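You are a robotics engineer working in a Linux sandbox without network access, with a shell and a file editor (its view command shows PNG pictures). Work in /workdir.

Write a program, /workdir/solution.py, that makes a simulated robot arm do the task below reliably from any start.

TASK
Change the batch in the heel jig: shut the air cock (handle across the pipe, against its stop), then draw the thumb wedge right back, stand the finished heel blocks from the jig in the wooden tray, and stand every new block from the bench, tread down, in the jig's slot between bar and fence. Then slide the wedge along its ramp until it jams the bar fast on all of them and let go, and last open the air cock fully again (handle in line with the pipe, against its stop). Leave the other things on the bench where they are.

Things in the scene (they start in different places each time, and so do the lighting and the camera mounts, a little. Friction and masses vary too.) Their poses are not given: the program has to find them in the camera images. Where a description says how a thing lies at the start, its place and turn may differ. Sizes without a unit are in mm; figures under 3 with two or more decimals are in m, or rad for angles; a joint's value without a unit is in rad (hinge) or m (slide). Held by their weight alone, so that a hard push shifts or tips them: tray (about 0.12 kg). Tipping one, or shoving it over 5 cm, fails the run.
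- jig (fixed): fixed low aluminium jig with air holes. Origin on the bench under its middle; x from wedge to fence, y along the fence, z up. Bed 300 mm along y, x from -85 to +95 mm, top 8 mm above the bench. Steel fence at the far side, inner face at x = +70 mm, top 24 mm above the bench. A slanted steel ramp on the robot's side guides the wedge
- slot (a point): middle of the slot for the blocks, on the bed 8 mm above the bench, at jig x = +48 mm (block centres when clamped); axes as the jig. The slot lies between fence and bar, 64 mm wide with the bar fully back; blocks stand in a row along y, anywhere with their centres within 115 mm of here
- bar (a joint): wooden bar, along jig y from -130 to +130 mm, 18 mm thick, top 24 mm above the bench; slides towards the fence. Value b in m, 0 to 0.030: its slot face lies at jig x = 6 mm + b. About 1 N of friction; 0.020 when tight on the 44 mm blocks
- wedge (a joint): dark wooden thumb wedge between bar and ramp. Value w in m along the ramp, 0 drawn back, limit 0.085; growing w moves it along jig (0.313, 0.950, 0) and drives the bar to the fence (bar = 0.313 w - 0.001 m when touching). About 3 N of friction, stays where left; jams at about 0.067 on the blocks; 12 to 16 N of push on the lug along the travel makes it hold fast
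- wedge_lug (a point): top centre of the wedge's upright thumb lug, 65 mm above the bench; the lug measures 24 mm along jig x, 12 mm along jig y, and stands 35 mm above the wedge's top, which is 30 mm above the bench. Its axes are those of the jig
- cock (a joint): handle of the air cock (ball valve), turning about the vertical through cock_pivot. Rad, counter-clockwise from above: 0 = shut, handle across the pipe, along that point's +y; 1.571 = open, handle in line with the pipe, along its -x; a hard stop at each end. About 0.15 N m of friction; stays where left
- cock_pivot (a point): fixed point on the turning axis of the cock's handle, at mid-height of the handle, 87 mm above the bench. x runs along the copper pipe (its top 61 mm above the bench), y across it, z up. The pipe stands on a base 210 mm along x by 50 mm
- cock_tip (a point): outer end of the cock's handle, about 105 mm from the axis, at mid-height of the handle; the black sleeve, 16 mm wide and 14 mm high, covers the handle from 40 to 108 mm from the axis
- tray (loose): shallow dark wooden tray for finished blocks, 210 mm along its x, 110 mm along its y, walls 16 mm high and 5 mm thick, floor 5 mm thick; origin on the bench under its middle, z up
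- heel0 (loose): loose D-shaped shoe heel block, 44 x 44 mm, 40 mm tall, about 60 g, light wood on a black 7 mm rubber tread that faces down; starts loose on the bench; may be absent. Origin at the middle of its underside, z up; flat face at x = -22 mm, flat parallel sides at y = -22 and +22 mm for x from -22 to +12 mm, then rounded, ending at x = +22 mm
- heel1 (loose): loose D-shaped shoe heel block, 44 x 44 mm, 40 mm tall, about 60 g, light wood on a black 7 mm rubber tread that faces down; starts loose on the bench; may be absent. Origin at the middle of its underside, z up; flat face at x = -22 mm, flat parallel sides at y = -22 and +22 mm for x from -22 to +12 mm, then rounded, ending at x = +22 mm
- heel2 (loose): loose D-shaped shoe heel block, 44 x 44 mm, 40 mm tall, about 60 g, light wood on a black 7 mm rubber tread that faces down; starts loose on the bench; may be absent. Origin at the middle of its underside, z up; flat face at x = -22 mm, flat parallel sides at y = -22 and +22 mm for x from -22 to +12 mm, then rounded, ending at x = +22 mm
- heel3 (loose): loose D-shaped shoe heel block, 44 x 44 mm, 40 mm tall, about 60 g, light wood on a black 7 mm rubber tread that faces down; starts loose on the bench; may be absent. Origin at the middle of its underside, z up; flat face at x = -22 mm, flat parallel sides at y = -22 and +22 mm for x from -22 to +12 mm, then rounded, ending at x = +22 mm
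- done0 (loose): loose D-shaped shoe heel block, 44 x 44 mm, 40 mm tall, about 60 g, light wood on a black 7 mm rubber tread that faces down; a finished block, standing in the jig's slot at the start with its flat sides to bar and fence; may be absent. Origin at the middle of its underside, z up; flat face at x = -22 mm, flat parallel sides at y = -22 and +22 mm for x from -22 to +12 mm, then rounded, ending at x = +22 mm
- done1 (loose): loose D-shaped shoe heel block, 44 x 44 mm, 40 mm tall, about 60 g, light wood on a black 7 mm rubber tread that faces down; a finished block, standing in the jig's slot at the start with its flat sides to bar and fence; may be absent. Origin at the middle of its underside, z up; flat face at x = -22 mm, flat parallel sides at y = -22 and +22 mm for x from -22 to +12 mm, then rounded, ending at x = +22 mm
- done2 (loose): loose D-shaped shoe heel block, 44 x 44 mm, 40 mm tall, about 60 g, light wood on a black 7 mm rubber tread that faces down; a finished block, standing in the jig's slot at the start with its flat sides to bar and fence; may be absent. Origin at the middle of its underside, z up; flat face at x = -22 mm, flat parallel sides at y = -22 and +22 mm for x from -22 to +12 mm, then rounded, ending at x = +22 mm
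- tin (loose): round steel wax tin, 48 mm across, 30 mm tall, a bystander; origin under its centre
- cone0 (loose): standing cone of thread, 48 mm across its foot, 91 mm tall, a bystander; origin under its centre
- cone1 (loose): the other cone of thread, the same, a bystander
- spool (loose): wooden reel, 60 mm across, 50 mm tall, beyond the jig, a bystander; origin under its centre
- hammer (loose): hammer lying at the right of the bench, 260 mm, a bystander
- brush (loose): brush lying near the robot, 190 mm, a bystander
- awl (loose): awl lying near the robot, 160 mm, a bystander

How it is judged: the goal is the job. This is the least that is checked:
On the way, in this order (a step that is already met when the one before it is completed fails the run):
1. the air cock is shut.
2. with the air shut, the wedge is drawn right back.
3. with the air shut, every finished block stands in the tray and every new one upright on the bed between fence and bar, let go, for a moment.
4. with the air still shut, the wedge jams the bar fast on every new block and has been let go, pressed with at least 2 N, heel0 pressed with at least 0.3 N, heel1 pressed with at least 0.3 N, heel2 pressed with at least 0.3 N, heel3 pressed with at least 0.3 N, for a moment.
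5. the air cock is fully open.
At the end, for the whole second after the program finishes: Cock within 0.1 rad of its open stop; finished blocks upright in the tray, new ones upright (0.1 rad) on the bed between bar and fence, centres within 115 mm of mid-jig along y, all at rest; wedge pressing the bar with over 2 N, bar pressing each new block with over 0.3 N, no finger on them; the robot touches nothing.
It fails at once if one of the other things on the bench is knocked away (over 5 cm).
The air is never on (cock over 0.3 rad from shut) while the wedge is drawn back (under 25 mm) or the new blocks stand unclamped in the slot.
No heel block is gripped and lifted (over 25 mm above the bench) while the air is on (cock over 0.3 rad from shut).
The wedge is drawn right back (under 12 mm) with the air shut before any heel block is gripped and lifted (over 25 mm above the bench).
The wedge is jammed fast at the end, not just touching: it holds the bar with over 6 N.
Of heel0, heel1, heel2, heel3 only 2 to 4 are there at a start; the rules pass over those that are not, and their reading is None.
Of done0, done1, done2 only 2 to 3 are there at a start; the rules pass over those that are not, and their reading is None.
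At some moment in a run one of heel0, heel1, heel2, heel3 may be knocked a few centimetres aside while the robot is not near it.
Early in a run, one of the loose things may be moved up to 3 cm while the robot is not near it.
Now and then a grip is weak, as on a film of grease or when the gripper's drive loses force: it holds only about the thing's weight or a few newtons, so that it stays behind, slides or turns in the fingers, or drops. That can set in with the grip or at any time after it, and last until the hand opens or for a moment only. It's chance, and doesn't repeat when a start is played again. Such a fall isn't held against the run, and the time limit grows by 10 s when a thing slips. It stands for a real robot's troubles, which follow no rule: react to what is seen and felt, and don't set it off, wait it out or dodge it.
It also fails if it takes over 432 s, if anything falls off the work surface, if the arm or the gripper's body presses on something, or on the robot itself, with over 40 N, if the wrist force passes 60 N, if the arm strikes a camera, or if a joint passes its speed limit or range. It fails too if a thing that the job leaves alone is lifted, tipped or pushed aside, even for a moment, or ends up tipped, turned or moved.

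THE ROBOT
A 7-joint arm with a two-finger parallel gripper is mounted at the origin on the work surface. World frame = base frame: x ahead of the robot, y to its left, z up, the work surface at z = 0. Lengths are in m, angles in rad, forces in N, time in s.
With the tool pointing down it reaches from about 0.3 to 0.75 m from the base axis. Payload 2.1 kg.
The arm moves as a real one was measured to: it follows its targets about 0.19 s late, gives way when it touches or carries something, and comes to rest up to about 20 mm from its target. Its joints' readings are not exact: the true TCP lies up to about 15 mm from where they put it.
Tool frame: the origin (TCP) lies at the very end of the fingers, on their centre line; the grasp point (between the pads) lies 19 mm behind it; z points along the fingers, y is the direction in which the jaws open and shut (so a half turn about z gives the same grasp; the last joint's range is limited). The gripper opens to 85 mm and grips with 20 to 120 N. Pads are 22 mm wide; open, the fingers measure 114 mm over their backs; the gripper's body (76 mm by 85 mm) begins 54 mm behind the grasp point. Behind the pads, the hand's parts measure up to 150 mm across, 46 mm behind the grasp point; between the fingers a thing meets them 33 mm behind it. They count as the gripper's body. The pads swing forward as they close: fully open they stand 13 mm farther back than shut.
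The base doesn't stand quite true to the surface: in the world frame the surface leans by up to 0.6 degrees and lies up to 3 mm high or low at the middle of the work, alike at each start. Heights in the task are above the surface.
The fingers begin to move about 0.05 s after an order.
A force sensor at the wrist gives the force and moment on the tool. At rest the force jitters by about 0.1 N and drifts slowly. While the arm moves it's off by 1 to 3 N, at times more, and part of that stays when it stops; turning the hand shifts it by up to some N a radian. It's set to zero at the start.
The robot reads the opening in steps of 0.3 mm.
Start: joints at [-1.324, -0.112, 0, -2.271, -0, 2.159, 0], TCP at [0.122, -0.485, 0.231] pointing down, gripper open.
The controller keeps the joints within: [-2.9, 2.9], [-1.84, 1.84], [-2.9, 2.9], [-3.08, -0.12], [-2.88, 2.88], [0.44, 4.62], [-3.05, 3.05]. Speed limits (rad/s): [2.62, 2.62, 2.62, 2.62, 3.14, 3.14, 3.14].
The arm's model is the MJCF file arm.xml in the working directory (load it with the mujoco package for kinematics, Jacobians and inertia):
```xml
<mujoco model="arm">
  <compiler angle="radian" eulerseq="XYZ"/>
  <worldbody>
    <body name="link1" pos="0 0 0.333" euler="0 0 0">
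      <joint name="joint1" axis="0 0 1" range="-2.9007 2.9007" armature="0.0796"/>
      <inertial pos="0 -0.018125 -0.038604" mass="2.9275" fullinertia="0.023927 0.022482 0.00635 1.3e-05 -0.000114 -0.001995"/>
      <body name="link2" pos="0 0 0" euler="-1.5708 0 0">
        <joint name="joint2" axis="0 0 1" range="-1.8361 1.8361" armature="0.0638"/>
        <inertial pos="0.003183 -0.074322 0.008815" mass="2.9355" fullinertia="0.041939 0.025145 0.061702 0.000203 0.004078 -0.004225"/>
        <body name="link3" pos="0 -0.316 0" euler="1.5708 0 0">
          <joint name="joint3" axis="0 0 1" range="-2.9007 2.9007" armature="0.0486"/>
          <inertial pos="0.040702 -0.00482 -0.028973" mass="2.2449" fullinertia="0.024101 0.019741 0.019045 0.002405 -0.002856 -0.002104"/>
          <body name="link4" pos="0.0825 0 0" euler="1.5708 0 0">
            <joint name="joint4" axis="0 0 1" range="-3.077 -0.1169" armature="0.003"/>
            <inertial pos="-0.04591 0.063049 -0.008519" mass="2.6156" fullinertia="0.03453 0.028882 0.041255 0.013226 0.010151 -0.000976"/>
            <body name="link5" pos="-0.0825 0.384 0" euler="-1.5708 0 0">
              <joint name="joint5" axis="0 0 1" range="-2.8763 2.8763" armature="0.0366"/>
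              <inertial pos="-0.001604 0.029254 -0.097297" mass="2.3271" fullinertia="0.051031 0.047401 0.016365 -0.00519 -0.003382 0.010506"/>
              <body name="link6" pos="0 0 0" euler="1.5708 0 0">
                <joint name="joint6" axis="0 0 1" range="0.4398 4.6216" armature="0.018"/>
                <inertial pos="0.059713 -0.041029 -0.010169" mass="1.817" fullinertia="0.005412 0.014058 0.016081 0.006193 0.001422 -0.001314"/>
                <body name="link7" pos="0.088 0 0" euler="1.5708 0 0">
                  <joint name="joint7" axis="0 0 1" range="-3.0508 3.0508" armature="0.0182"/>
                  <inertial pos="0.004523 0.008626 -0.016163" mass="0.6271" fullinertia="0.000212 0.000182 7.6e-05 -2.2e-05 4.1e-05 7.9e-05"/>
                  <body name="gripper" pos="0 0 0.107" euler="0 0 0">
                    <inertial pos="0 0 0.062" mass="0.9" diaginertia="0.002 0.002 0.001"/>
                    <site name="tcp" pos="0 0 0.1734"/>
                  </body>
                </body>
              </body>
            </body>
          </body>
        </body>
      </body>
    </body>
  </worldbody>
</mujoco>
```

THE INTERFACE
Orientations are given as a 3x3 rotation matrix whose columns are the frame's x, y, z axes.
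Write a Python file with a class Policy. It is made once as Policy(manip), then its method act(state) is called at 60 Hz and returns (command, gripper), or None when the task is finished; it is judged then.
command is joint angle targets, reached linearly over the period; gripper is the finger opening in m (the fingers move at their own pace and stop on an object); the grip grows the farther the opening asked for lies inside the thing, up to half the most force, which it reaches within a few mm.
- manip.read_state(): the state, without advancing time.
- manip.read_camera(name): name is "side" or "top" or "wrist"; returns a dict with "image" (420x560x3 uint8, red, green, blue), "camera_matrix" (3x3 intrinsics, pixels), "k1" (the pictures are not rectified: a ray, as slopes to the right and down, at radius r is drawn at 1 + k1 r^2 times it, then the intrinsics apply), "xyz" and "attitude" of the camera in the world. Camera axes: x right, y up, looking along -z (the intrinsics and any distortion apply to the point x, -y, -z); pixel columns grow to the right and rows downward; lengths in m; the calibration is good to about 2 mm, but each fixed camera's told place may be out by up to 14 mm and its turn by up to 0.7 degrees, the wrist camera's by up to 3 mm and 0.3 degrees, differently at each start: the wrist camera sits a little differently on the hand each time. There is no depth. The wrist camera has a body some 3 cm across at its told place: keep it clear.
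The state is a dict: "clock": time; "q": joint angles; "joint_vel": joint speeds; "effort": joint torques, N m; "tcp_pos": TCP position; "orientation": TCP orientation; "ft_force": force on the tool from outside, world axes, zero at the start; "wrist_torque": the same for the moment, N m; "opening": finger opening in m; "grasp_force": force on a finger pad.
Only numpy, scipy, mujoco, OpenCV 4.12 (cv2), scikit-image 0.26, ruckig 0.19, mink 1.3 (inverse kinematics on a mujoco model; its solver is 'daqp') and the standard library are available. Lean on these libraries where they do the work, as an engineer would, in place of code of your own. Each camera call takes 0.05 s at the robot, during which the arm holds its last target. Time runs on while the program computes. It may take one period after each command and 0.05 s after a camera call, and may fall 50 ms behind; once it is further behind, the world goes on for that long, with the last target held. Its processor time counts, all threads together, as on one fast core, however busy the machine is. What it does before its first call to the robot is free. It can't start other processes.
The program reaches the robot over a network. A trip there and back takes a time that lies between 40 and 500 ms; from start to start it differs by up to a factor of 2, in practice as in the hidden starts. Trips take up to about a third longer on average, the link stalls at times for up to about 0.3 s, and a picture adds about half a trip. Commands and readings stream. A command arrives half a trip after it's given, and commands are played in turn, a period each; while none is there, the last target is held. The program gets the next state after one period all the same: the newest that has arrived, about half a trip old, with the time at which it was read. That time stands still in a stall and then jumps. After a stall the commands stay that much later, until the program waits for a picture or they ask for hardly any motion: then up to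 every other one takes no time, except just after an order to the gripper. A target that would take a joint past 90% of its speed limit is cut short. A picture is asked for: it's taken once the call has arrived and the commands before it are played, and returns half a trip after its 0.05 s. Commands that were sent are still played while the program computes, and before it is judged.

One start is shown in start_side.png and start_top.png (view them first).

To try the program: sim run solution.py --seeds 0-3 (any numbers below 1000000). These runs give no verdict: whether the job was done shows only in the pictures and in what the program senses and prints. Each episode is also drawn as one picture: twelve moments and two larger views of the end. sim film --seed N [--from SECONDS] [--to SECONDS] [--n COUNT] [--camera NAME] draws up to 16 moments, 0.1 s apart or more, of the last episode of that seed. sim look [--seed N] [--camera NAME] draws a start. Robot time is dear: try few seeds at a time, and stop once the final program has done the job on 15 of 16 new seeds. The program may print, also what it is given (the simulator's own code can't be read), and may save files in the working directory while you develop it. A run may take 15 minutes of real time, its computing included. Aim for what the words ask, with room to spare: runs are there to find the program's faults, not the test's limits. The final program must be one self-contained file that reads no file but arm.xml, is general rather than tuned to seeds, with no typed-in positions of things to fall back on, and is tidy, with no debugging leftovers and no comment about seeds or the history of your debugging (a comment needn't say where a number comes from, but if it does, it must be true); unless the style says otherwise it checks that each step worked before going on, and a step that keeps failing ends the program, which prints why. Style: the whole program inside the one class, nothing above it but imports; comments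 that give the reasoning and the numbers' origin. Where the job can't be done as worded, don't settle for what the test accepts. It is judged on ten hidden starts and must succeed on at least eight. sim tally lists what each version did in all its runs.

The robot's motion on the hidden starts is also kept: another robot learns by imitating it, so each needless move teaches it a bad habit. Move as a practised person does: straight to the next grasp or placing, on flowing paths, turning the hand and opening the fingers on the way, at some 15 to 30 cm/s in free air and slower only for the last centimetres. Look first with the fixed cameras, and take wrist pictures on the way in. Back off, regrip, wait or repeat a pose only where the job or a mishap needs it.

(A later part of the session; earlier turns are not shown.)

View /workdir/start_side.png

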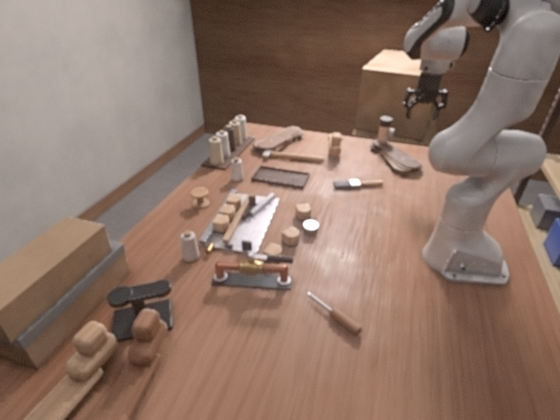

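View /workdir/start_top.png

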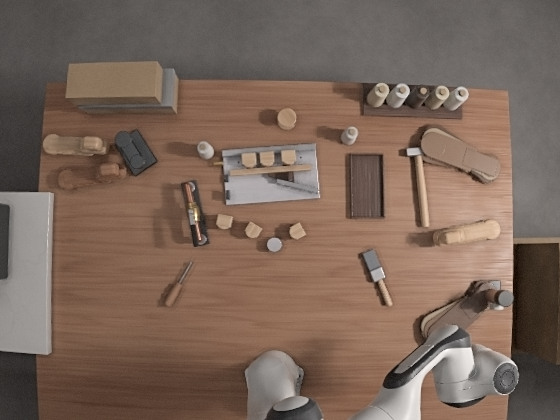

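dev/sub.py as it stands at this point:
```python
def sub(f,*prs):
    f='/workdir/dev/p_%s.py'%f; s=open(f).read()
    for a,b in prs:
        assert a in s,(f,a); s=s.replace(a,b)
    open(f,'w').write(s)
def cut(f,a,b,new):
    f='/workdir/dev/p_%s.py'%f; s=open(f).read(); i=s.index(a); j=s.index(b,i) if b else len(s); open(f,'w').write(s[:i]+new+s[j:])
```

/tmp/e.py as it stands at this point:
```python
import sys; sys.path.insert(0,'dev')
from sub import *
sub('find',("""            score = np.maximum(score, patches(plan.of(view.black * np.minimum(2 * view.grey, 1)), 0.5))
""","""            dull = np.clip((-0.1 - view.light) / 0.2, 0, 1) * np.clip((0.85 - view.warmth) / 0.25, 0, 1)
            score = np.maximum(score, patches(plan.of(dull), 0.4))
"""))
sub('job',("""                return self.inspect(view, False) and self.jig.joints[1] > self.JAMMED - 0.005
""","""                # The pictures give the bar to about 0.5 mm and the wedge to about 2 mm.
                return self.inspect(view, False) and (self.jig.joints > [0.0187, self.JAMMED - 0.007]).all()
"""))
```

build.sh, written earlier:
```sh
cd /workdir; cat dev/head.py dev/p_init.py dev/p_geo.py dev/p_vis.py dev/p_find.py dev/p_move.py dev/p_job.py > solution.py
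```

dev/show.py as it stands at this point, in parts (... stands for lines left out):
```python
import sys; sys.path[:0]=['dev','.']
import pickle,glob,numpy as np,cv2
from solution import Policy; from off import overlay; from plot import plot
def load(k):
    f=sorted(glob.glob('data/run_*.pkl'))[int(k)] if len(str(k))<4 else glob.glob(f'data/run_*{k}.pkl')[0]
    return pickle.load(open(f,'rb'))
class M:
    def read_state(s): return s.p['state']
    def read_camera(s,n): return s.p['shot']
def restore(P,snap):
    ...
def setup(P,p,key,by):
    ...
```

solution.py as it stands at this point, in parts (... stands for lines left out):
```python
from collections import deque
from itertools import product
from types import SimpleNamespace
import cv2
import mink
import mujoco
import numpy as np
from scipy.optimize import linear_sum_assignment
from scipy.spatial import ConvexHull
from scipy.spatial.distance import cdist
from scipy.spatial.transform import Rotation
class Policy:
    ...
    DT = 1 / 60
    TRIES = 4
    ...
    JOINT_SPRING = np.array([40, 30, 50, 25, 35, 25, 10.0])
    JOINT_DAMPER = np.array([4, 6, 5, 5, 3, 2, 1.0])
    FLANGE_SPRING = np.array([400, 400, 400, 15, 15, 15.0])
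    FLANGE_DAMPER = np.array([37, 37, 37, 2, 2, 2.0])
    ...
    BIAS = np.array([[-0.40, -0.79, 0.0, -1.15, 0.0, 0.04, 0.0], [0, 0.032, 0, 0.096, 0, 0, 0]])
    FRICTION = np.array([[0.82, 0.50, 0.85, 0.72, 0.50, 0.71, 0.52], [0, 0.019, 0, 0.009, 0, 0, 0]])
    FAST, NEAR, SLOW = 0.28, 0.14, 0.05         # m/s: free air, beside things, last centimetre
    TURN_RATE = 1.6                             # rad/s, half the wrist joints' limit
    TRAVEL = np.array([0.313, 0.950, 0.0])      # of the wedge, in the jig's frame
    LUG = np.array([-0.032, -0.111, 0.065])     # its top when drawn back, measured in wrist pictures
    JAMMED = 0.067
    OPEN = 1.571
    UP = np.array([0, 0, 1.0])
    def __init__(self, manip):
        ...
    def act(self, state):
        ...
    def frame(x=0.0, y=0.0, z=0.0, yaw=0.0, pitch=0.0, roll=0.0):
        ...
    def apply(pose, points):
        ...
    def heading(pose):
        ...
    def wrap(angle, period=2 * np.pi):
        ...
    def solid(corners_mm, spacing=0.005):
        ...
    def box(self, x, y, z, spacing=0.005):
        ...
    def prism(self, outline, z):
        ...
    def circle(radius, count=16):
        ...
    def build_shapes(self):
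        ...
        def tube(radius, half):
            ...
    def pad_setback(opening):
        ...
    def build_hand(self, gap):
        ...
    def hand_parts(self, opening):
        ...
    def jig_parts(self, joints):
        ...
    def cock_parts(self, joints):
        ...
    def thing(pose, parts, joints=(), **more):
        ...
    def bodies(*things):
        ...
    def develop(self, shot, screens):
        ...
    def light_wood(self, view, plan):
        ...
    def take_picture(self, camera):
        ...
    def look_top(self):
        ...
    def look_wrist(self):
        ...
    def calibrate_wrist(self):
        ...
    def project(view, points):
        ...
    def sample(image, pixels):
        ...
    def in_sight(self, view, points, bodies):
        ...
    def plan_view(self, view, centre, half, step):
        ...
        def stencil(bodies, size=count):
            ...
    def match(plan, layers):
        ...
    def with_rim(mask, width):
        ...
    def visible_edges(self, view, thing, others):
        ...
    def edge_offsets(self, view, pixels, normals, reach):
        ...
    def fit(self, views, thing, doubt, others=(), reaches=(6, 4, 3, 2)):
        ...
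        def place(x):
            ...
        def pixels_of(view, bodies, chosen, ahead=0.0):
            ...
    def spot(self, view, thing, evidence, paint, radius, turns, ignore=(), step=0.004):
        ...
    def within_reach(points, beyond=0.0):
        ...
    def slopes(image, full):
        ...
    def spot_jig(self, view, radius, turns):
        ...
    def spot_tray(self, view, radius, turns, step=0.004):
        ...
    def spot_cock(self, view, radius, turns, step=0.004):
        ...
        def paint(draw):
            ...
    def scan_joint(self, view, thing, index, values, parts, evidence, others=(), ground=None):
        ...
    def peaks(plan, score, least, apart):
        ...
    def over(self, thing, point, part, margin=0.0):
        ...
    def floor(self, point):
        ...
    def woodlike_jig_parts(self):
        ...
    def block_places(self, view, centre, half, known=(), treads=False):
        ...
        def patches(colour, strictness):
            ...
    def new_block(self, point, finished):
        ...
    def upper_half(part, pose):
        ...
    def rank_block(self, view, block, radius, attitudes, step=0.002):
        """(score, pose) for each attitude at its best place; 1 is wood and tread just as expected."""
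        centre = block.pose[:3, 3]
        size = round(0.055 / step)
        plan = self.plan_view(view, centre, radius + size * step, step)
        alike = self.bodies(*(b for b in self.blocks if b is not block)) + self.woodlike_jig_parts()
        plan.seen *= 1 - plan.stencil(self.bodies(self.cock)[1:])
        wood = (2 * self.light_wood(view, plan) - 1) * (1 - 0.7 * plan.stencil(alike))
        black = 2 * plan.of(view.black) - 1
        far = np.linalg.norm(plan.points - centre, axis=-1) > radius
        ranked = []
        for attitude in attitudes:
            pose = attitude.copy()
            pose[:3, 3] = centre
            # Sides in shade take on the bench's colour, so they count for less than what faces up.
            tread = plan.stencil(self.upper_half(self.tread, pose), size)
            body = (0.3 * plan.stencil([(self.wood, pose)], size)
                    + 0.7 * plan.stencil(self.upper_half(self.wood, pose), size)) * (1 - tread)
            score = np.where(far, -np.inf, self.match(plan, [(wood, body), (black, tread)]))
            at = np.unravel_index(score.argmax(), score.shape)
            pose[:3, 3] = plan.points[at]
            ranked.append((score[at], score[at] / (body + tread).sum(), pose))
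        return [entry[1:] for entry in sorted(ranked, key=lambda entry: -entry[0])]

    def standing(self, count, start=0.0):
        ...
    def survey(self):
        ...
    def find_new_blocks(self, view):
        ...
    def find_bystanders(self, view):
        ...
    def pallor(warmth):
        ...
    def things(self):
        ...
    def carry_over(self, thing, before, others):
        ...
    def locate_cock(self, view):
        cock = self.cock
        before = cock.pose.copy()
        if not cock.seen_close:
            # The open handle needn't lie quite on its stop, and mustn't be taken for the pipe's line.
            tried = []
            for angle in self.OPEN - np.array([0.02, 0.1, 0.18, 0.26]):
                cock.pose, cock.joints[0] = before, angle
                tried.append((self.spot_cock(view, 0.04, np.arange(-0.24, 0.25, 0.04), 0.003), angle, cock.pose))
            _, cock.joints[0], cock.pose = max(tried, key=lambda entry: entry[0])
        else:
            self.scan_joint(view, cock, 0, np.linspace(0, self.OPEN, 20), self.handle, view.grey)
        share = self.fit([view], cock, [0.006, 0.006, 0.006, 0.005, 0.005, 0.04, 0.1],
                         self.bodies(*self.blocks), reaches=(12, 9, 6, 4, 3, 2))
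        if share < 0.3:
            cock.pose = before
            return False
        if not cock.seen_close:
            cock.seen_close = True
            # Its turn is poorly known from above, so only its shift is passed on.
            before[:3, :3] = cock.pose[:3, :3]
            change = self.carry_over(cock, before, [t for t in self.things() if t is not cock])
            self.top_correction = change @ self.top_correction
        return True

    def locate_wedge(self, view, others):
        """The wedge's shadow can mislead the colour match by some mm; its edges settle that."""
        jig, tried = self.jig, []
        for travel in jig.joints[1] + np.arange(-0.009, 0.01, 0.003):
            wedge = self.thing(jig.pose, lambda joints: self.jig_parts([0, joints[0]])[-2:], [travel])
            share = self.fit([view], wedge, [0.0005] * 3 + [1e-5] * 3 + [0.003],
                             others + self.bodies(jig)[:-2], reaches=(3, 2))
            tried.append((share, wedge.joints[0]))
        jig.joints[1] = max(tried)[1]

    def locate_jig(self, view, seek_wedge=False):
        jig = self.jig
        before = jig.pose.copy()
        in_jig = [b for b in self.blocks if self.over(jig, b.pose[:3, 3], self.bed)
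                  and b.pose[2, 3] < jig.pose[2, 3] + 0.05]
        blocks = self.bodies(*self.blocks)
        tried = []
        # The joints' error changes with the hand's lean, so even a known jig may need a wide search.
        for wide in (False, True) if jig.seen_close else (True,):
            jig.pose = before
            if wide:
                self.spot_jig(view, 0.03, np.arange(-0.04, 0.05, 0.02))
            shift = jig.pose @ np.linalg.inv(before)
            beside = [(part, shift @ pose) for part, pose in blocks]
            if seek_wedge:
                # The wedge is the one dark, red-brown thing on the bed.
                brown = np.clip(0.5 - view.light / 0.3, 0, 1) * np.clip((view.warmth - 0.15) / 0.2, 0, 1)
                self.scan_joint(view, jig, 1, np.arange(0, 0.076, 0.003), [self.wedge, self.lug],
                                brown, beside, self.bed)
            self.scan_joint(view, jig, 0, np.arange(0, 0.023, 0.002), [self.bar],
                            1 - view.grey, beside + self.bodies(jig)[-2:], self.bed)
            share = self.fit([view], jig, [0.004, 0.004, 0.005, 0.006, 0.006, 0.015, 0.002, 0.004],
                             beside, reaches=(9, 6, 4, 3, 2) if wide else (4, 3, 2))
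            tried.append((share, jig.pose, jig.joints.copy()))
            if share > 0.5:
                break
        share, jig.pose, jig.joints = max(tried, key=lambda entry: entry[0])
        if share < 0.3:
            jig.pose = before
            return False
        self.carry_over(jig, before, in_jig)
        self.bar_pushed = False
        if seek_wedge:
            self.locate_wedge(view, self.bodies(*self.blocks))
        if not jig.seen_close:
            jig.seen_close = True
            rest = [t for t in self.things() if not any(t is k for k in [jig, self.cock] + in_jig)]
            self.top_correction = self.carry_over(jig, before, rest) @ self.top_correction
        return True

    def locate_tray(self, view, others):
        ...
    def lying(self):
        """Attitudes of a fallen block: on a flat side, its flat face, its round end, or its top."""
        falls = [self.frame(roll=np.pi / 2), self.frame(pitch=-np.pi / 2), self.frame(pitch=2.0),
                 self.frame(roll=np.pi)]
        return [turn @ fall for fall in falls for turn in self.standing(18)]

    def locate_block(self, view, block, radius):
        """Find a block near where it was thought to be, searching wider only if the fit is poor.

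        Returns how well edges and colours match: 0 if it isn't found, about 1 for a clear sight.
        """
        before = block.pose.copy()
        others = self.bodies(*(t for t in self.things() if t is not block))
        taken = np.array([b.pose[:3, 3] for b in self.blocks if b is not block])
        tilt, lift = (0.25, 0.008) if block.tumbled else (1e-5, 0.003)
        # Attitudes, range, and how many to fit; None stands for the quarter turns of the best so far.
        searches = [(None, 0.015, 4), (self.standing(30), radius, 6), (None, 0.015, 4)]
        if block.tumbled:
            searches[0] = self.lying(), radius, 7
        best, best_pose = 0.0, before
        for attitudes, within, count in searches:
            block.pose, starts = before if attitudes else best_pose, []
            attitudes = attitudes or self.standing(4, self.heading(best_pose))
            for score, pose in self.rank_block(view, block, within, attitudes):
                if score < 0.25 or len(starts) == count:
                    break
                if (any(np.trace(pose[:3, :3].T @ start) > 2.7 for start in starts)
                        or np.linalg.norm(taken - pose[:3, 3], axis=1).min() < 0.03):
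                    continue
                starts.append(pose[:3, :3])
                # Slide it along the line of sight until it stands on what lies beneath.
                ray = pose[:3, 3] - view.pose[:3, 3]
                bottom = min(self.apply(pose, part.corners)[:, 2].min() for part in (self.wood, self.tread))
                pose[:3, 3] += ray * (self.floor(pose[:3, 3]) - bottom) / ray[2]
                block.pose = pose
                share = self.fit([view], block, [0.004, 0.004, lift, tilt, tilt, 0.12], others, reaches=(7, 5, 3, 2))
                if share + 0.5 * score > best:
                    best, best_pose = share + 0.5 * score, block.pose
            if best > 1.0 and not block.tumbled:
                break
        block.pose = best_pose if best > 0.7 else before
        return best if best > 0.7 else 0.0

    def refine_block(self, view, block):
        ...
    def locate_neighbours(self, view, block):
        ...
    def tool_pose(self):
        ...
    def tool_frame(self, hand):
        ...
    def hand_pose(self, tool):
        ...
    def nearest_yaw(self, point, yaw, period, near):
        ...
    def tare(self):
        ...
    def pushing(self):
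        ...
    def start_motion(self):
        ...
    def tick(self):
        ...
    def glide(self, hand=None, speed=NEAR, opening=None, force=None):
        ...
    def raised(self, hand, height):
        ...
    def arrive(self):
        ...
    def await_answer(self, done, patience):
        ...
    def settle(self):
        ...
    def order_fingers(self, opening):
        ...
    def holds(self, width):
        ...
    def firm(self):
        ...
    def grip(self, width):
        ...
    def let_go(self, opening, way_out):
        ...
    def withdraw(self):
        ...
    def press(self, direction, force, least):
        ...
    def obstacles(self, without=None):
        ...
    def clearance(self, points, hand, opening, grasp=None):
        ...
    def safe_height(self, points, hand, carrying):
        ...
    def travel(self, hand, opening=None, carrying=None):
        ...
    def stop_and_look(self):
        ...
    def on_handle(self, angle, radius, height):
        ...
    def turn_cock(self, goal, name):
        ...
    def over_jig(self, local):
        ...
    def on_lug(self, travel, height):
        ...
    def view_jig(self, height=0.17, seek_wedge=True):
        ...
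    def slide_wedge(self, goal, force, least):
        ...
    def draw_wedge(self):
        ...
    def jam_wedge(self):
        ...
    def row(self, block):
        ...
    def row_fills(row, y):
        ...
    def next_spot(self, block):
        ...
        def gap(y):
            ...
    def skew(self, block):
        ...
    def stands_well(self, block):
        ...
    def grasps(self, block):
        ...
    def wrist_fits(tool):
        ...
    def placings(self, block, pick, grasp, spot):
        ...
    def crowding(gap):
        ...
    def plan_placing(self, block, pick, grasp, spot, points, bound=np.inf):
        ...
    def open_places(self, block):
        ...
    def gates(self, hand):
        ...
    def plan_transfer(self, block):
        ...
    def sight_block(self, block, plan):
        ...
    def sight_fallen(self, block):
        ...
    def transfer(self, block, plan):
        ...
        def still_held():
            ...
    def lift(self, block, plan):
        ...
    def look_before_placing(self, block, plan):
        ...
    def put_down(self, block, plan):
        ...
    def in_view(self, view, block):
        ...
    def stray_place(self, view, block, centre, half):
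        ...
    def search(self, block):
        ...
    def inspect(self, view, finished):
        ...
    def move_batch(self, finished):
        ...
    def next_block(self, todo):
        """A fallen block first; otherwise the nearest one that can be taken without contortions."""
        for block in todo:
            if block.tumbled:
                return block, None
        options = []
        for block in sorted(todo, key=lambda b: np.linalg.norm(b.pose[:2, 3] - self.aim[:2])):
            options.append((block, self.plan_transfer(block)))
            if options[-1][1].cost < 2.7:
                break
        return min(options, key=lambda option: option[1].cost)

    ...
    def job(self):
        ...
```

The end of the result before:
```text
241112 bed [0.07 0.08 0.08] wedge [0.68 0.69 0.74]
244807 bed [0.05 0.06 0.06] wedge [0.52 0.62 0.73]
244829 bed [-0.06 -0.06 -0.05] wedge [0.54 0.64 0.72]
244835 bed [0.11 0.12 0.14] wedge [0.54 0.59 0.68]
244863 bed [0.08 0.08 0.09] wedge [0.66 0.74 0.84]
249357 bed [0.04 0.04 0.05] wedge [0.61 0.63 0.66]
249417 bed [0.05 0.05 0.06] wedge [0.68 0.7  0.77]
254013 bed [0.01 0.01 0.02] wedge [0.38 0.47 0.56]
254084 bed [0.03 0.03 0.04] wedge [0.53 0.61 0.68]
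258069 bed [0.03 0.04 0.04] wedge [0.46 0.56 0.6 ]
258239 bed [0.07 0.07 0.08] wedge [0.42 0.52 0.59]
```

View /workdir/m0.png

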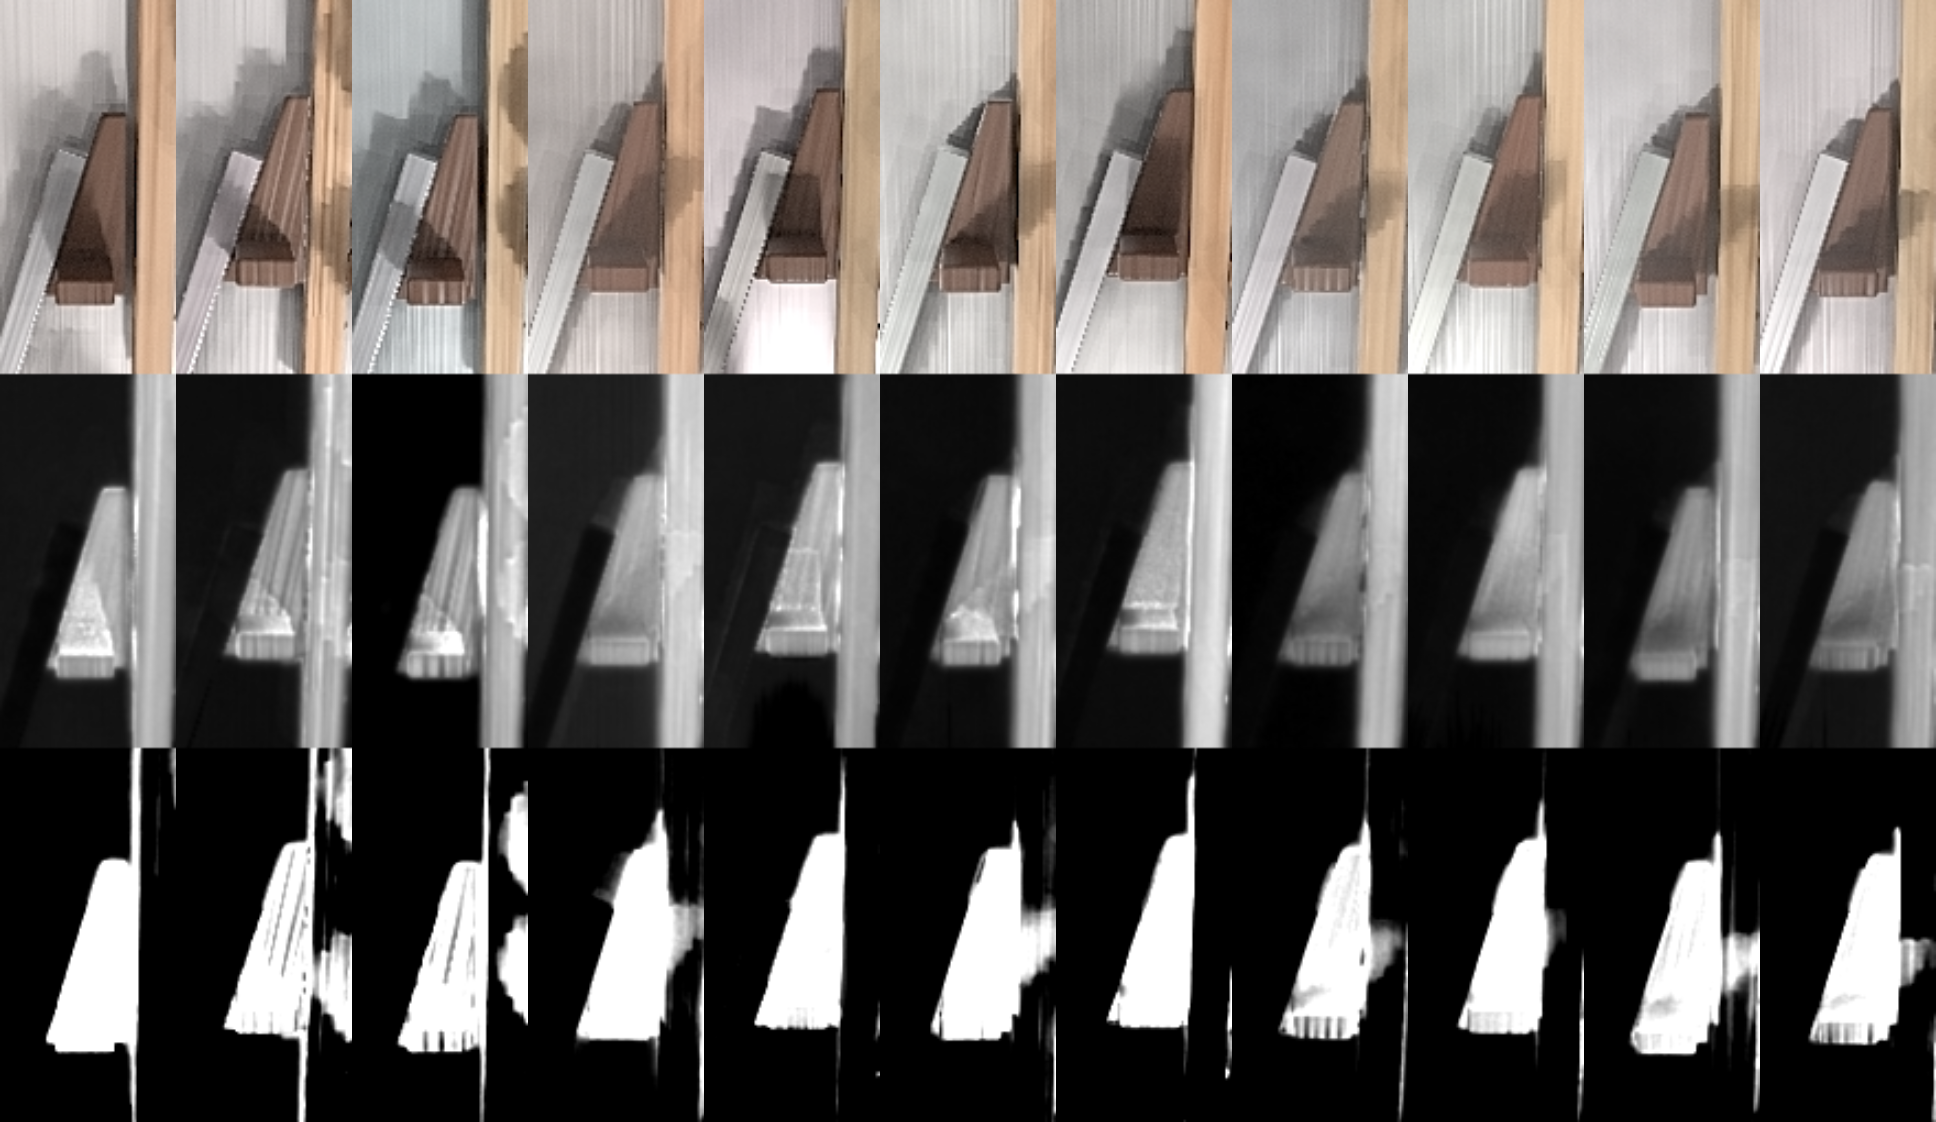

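```bash
cd /workdir && cat > /tmp/e.py <<'E'
import sys; sys.path.insert(0,'dev')
from sub import *
cut('find','    def locate_wedge(','    def locate_jig(','''    def locate_wedge(self, view, blocks):
        """The wedge is the one dark, red-brown thing on the bed."""
        brown = np.clip(0.5 - view.light / 0.3, 0, 1) * np.clip((view.warmth - 0.15) / 0.2, 0, 1)
        self.scan_joint(view, self.jig, 1, np.arange(0, 0.076, 0.0015), [self.wedge, self.lug],
                        brown, blocks, self.bed)

''')
sub('find',("""                # The wedge is the one dark, red-brown thing on the bed.
                brown = np.clip(0.5 - view.light / 0.3, 0, 1) * np.clip((view.warmth - 0.15) / 0.2, 0, 1)
                self.scan_joint(view, jig, 1, np.arange(0, 0.076, 0.003), [self.wedge, self.lug],
                                brown, beside, self.bed)
""","""                self.locate_wedge(view, beside)
"""),
("""            share = self.fit([view], jig, [0.004, 0.004, 0.005, 0.006, 0.006, 0.015, 0.002, 0.004],
                             beside, reaches=(9, 6, 4, 3, 2) if wide else (4, 3, 2))
""","""            share = self.fit([view], jig, doubt, beside, reaches=(9, 6, 4, 3, 2) if wide else (4, 3, 2))
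            if seek_wedge:
                # With the jig 3 mm out sideways, the tapered wedge matched 10 mm further along.
                self.locate_wedge(view, beside)
                share = self.fit([view], jig, doubt, beside, reaches=(3, 2))
"""),
("""        tried = []
        # The joints' error""","""        doubt, tried = [0.004, 0.004, 0.005, 0.006, 0.006, 0.015, 0.002, 0.004], []
        # The joints' error"""),
("""        if seek_wedge:
            self.locate_wedge(view, self.bodies(*self.blocks))
        if not jig""","        if not jig"),
("With the jig 3 mm out sideways, the tapered wedge matched 10 mm further along.","Again on the fitted jig: 3 mm of error sideways reads as 10 mm of the wedge's travel."))
E
python /tmp/e.py && sh dev/build.sh
cat > dev/t9.py <<'E'
import sys; sys.path[:0]=['dev','.']
from show import *; import time
import glob; out=[]; P=Policy(M())
for f in sorted(glob.glob('data/run_*'))[2:]:
    log,pics,ev,by=load(f[-10:-4]); o=[]
    for i,p in enumerate(pics):
        if i>2 and p['name']=='wrist' and 'after' in p:
            v=setup(P,p,'before',by); l=P.apply(np.linalg.inv(P.jig.pose),p['state']['tcp_pos'])
            if np.linalg.norm(l[:2]-[-.015,-.06])<.02 and l[2]>.12:
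                t=time.time(); P.locate_jig(v,True); o.append((i,round(P.jig.joints[1]*1000,1),round(p['after'][0]['joints'][1]*1000,1)))
    print(f[-10:-4],[tuple(map(float,k)) for k in o],round(time.time()-t,2))
E
python dev/t9.py
cat > dev/t10.py <<'E'
import sys; sys.path[:0]=['dev','.']
from show import *; import glob
P=Policy(M()); out=[]; cases=[]
for f in sorted(glob.glob('data/run_*'))[7:]:
    r=f[-10:-4]; log,pics,ev,by=load(r)
    for i,p in enumerate(pics):
        if p['name']!='wrist' or not p['before'] or 'after' not in p: continue
        k=[j for j,d in enumerate(p['before']) if d.get('tumbled')]
        s=p['state']
        if len(k)!=1 or s['orientation'][2,2]>-.97 or s['tcp_pos'][2]>.2 or s['opening']<.08: continue
        v=setup(P,p,'before',by); b=P.things()[k[0]]; m=P.locate_block(v,b,.1)
        if not m: continue
        c=P.project(v,b.pose[:3,3]).astype(int)*2; im=overlay(P,v,p['shot']['image'],[b],2); im=cv2.copyMakeBorder(im,100,100,100,100,0)[c[1]:c[1]+200,c[0]:c[0]+200].copy()
        z=b.pose[2,2]; cv2.putText(im,'%d %s %.2f'%(len(out),'U' if z>.8 else 'I' if z<-.8 else 'L',m),(3,18),0,.6,(255,0,0),2); out.append(im); cases.append((r,i))
print(list(enumerate(cases)))
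out+=[out[0]*0]*(-len(out)%9); cv2.imwrite('m0.png',np.vstack([np.hstack(out[i:i+9]) for i in range(0,len(out),9)]))
E
python dev/t10.py
```

View /workdir/m0.png

```text
241112 [(3.0, 46.7, 47.8), (11.0, 3.1, 0.4), (12.0, 67.8, 68.0)] 0.05
244807 [(3.0, 56.3, 56.2), (14.0, 1.2, 2.7), (15.0, 67.3, 67.2)] 0.05
244829 [(3.0, 48.3, 47.9), (14.0, 0.9, 0.8), (15.0, 66.7, 66.8)] 0.05
244835 [(3.0, 53.1, 54.8), (14.0, 2.6, 1.2), (17.0, 2.0, 0.3), (18.0, 67.3, 67.3)] 0.05
244863 [(3.0, 57.7, 58.3), (17.0, 2.6, 2.9), (18.0, 67.3, 67.3)] 0.05
247729 [(3.0, 57.5, 58.3), (16.0, 1.6, 1.3), (17.0, 67.4, 67.5)] 0.06
247740 [(3.0, 51.6, 48.3), (15.0, 0.5, 0.2), (16.0, 66.8, 66.9)] 0.06
249357 [(3.0, 52.6, 55.9)] 0.09
249417 [(3.0, 57.6, 58.6), (17.0, 1.8, 1.0), (18.0, 66.8, 67.5)] 0.05
252149 [(3.0, 57.6, 58.2), (16.0, 1.2, 2.7), (17.0, 67.3, 67.3)] 0.06
254013 [(3.0, 56.7, 61.8)] 0.17
254081 [(3.0, 52.6, 56.1), (21.0, 3.5, 8.3), (22.0, 68.3, 67.2), (23.0, 67.2, 67.4), (25.0, -0.1, -0.1), (26.0, 67.0, 66.9)] 0.06
254084 [(3.0, 56.1, 56.4), (25.0, 6.0, -0.3)] 0.07
258069 [(3.0, 45.7, 59.5), (4.0, -0.1, -0.2), (24.0, 1.7, -1.2), (25.0, 68.4, 66.7)] 0.06
258088 [(3.0, 56.0, 57.2)] 0.18
258119 [(3.0, 56.7, 53.7)] 0.12
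258239 [(3.0, 57.7, 51.8)] 0.11
[(0, ('247740', 8)), (1, ('249357', 5)), (2, ('249357', 6)), (3, ('249417', 10)), (4, ('249417', 12)), (5, ('249417', 14)), (6, ('254013', 10)), (7, ('254013', 11)), (8, ('254013', 12)), (9, ('254013', 13)), (10, ('254013', 14)), (11, ('254013', 15)), (12, ('254013', 16)), (13, ('254013', 17)), (14, ('254013', 18)), (15, ('254081', 5)), (16, ('254081', 9)), (17, ('254081', 10)), (18, ('254081', 11)), (19, ('254081', 12)), (20, ('254081', 14)), (21, ('254084', 7)), (22, ('254084', 11)), (23, ('254084', 14)), (24, ('254084', 18)), (25, ('254084', 19)), (26, ('254084', 21)), (27, ('254084', 22)), (28, ('254084', 23)), (29, ('258069', 13)), (30, ('258069', 16)), (31, ('258069', 18)), (32, ('258069', 19)), (33, ('258069', 20)), (34, ('258069', 22)), (35, ('258088', 15)), (36, ('258088', 18)), (37, ('258088', 19)), (38, ('258088', 20)), (39, ('258088', 21)), (40, ('258088', 22)), (41, ('258088', 23)), (42, ('258088', 24)), (43, ('258119', 5)), (44, ('258119', 6)), (45, ('258119', 7)), (46, ('258119', 8)), (47, ('258119', 9)), (48, ('258119', 10)), (49, ('258119', 11)), (50, ('258119', 12)), (51, ('258239', 5)), (52, ('258239', 6)), (53, ('258239', 7)), (54, ('258239', 9))]
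```

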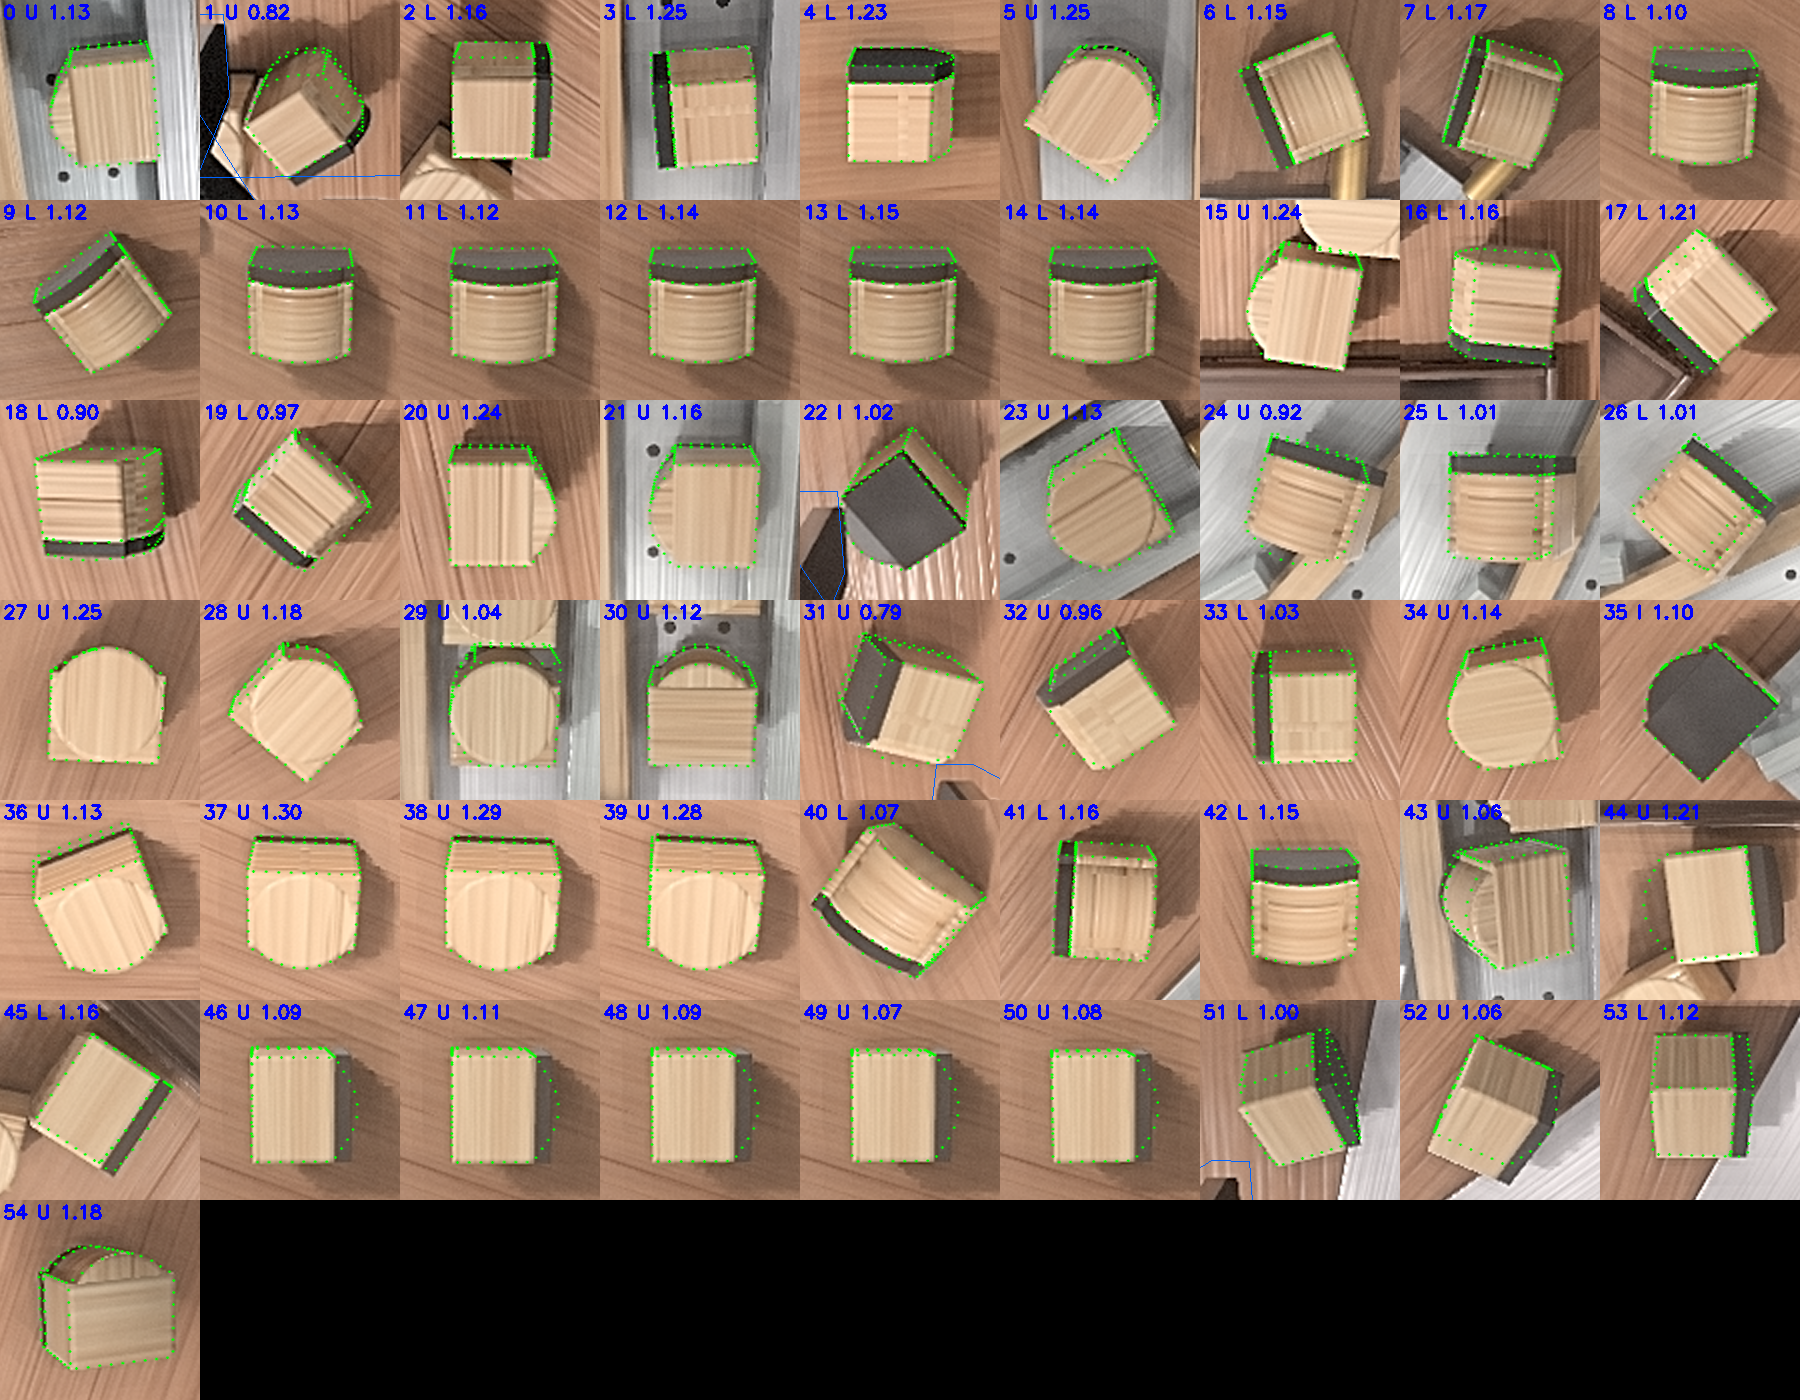

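```bash
cd /workdir && cat > /tmp/e.py <<'E'
import sys; sys.path.insert(0,'dev')
from sub import *
cut('find','    def locate_wedge(','    def locate_jig(','''    def locate_wedge(self, view, blocks):
        """The wedge is the one dark, red-brown thing on the bed."""
        jig, warm = self.jig, np.clip((view.warmth - 0.15) / 0.2, 0, 1)
        self.scan_joint(view, jig, 1, np.arange(0, 0.076, 0.003), [self.wedge, self.lug],
                        warm * np.clip(0.5 - view.light / 0.3, 0, 1), blocks, self.bed)
        # Its taper leaves the travel vague by some mm; the lug's rear edge against the bed is sharp.
        travels = jig.joints[1] + np.arange(-0.012, 0.0121, 0.0005)
        edge = np.array([[x, y - 0.006, 0] for y in (0.002, 0.001, -0.001, -0.002) for x in (-0.006, 0, 0.006)])
        points = self.apply(jig.pose, self.LUG + edge + travels[:, None, None] * self.TRAVEL)
        inside, behind = np.hsplit(self.sample(warm, self.project(view, points)), 2)
        jig.joints[1] = travels[np.argmax((inside - behind).sum(1))]

''')
sub('find',("""        \"\"\"Attitudes of a fallen block: on a flat side, its flat face, its round end, or its top.\"\"\"
        falls = [self.frame(roll=np.pi / 2), self.frame(pitch=-np.pi / 2), self.frame(pitch=2.0),
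                 self.frame(roll=np.pi)]
""","""        \"\"\"Attitudes of a fallen block: on a flat side, its flat face, its top, or its round end.\"\"\"
        falls = [self.frame(roll=roll) for roll in (np.pi / 2, -np.pi / 2, np.pi)] + [self.frame(pitch=-np.pi / 2)]
        # On its round end it can roll by 0.57 rad before a corner touches.
        falls += [self.frame(pitch=np.pi / 2) @ self.frame(yaw=roll) for roll in (-0.57, 0, 0.57)]
"""),
("""            tread = plan.stencil(self.upper_half(self.tread, pose), size)
""","""            from_below = (view.pose[:3, 3] - centre) @ pose[:3, 2] < -0.02
            tread = plan.stencil([(self.tread, pose)] if from_below else self.upper_half(self.tread, pose), size)
"""),
("self.lying(), radius, 7","self.lying(), radius, 10"),
("""                if share + 0.5 * score > best:
""","""                if block.tumbled:
                    # Edges alone confuse one face with another, so the colours must agree as fitted too.
                    score = self.rank_block(view, block, 0.001, [block.pose])[0][0]
                    share += 0.5 * (score - 0.8)
                if share + 0.5 * score > best:
"""))
E
python /tmp/e.py && sh dev/build.sh; python dev/t9.py; time python dev/t10.py >/dev/null
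```

View /workdir/m0.png

```text
241112 [(3.0, 46.4, 47.8), (11.0, 0.7, 0.4), (12.0, 67.8, 68.0)] 0.06
244807 [(3.0, 55.7, 56.2), (14.0, 0.4, 2.7), (15.0, 66.2, 67.2)] 0.05
244829 [(3.0, 47.7, 47.9), (14.0, 4.0, 0.8), (15.0, 66.6, 66.8)] 0.06
244835 [(3.0, 52.8, 54.8), (14.0, -3.2, 1.2), (17.0, 0.2, 0.3), (18.0, 66.9, 67.3)] 0.06
244863 [(3.0, 57.2, 58.3), (17.0, -0.0, 2.9), (18.0, 67.0, 67.3)] 0.06
247729 [(3.0, 57.2, 58.3), (16.0, 0.9, 1.3), (17.0, 67.2, 67.5)] 0.06
247740 [(3.0, 48.0, 48.3), (15.0, 0.2, 0.2), (16.0, 66.7, 66.9)] 0.05
249357 [(3.0, 52.1, 55.9)] 0.08
249417 [(3.0, 57.6, 58.6), (17.0, 0.7, 1.0), (18.0, 67.2, 67.5)] 0.05
252149 [(3.0, 57.3, 58.2), (16.0, 0.1, 2.7), (17.0, 67.1, 67.3)] 0.06
254013 [(3.0, 53.3, 61.8)] 0.14
254081 [(3.0, 52.2, 56.1), (21.0, -0.0, 8.3), (22.0, 66.9, 67.2), (23.0, 66.8, 67.4), (25.0, -0.1, -0.1), (26.0, 66.7, 66.9)] 0.05
254084 [(3.0, 55.8, 56.4), (25.0, -0.2, -0.3)] 0.06
258069 [(3.0, 45.7, 59.5), (4.0, -0.3, -0.2), (24.0, 0.4, -1.2), (25.0, 66.5, 66.7)] 0.05
258088 [(3.0, 55.8, 57.2)] 0.14
258119 [(3.0, 53.1, 53.7)] 0.09
258239 [(3.0, 50.4, 51.8)] 0.08

real	0m25.036s
user	0m25.529s
sys	0m0.100s
```

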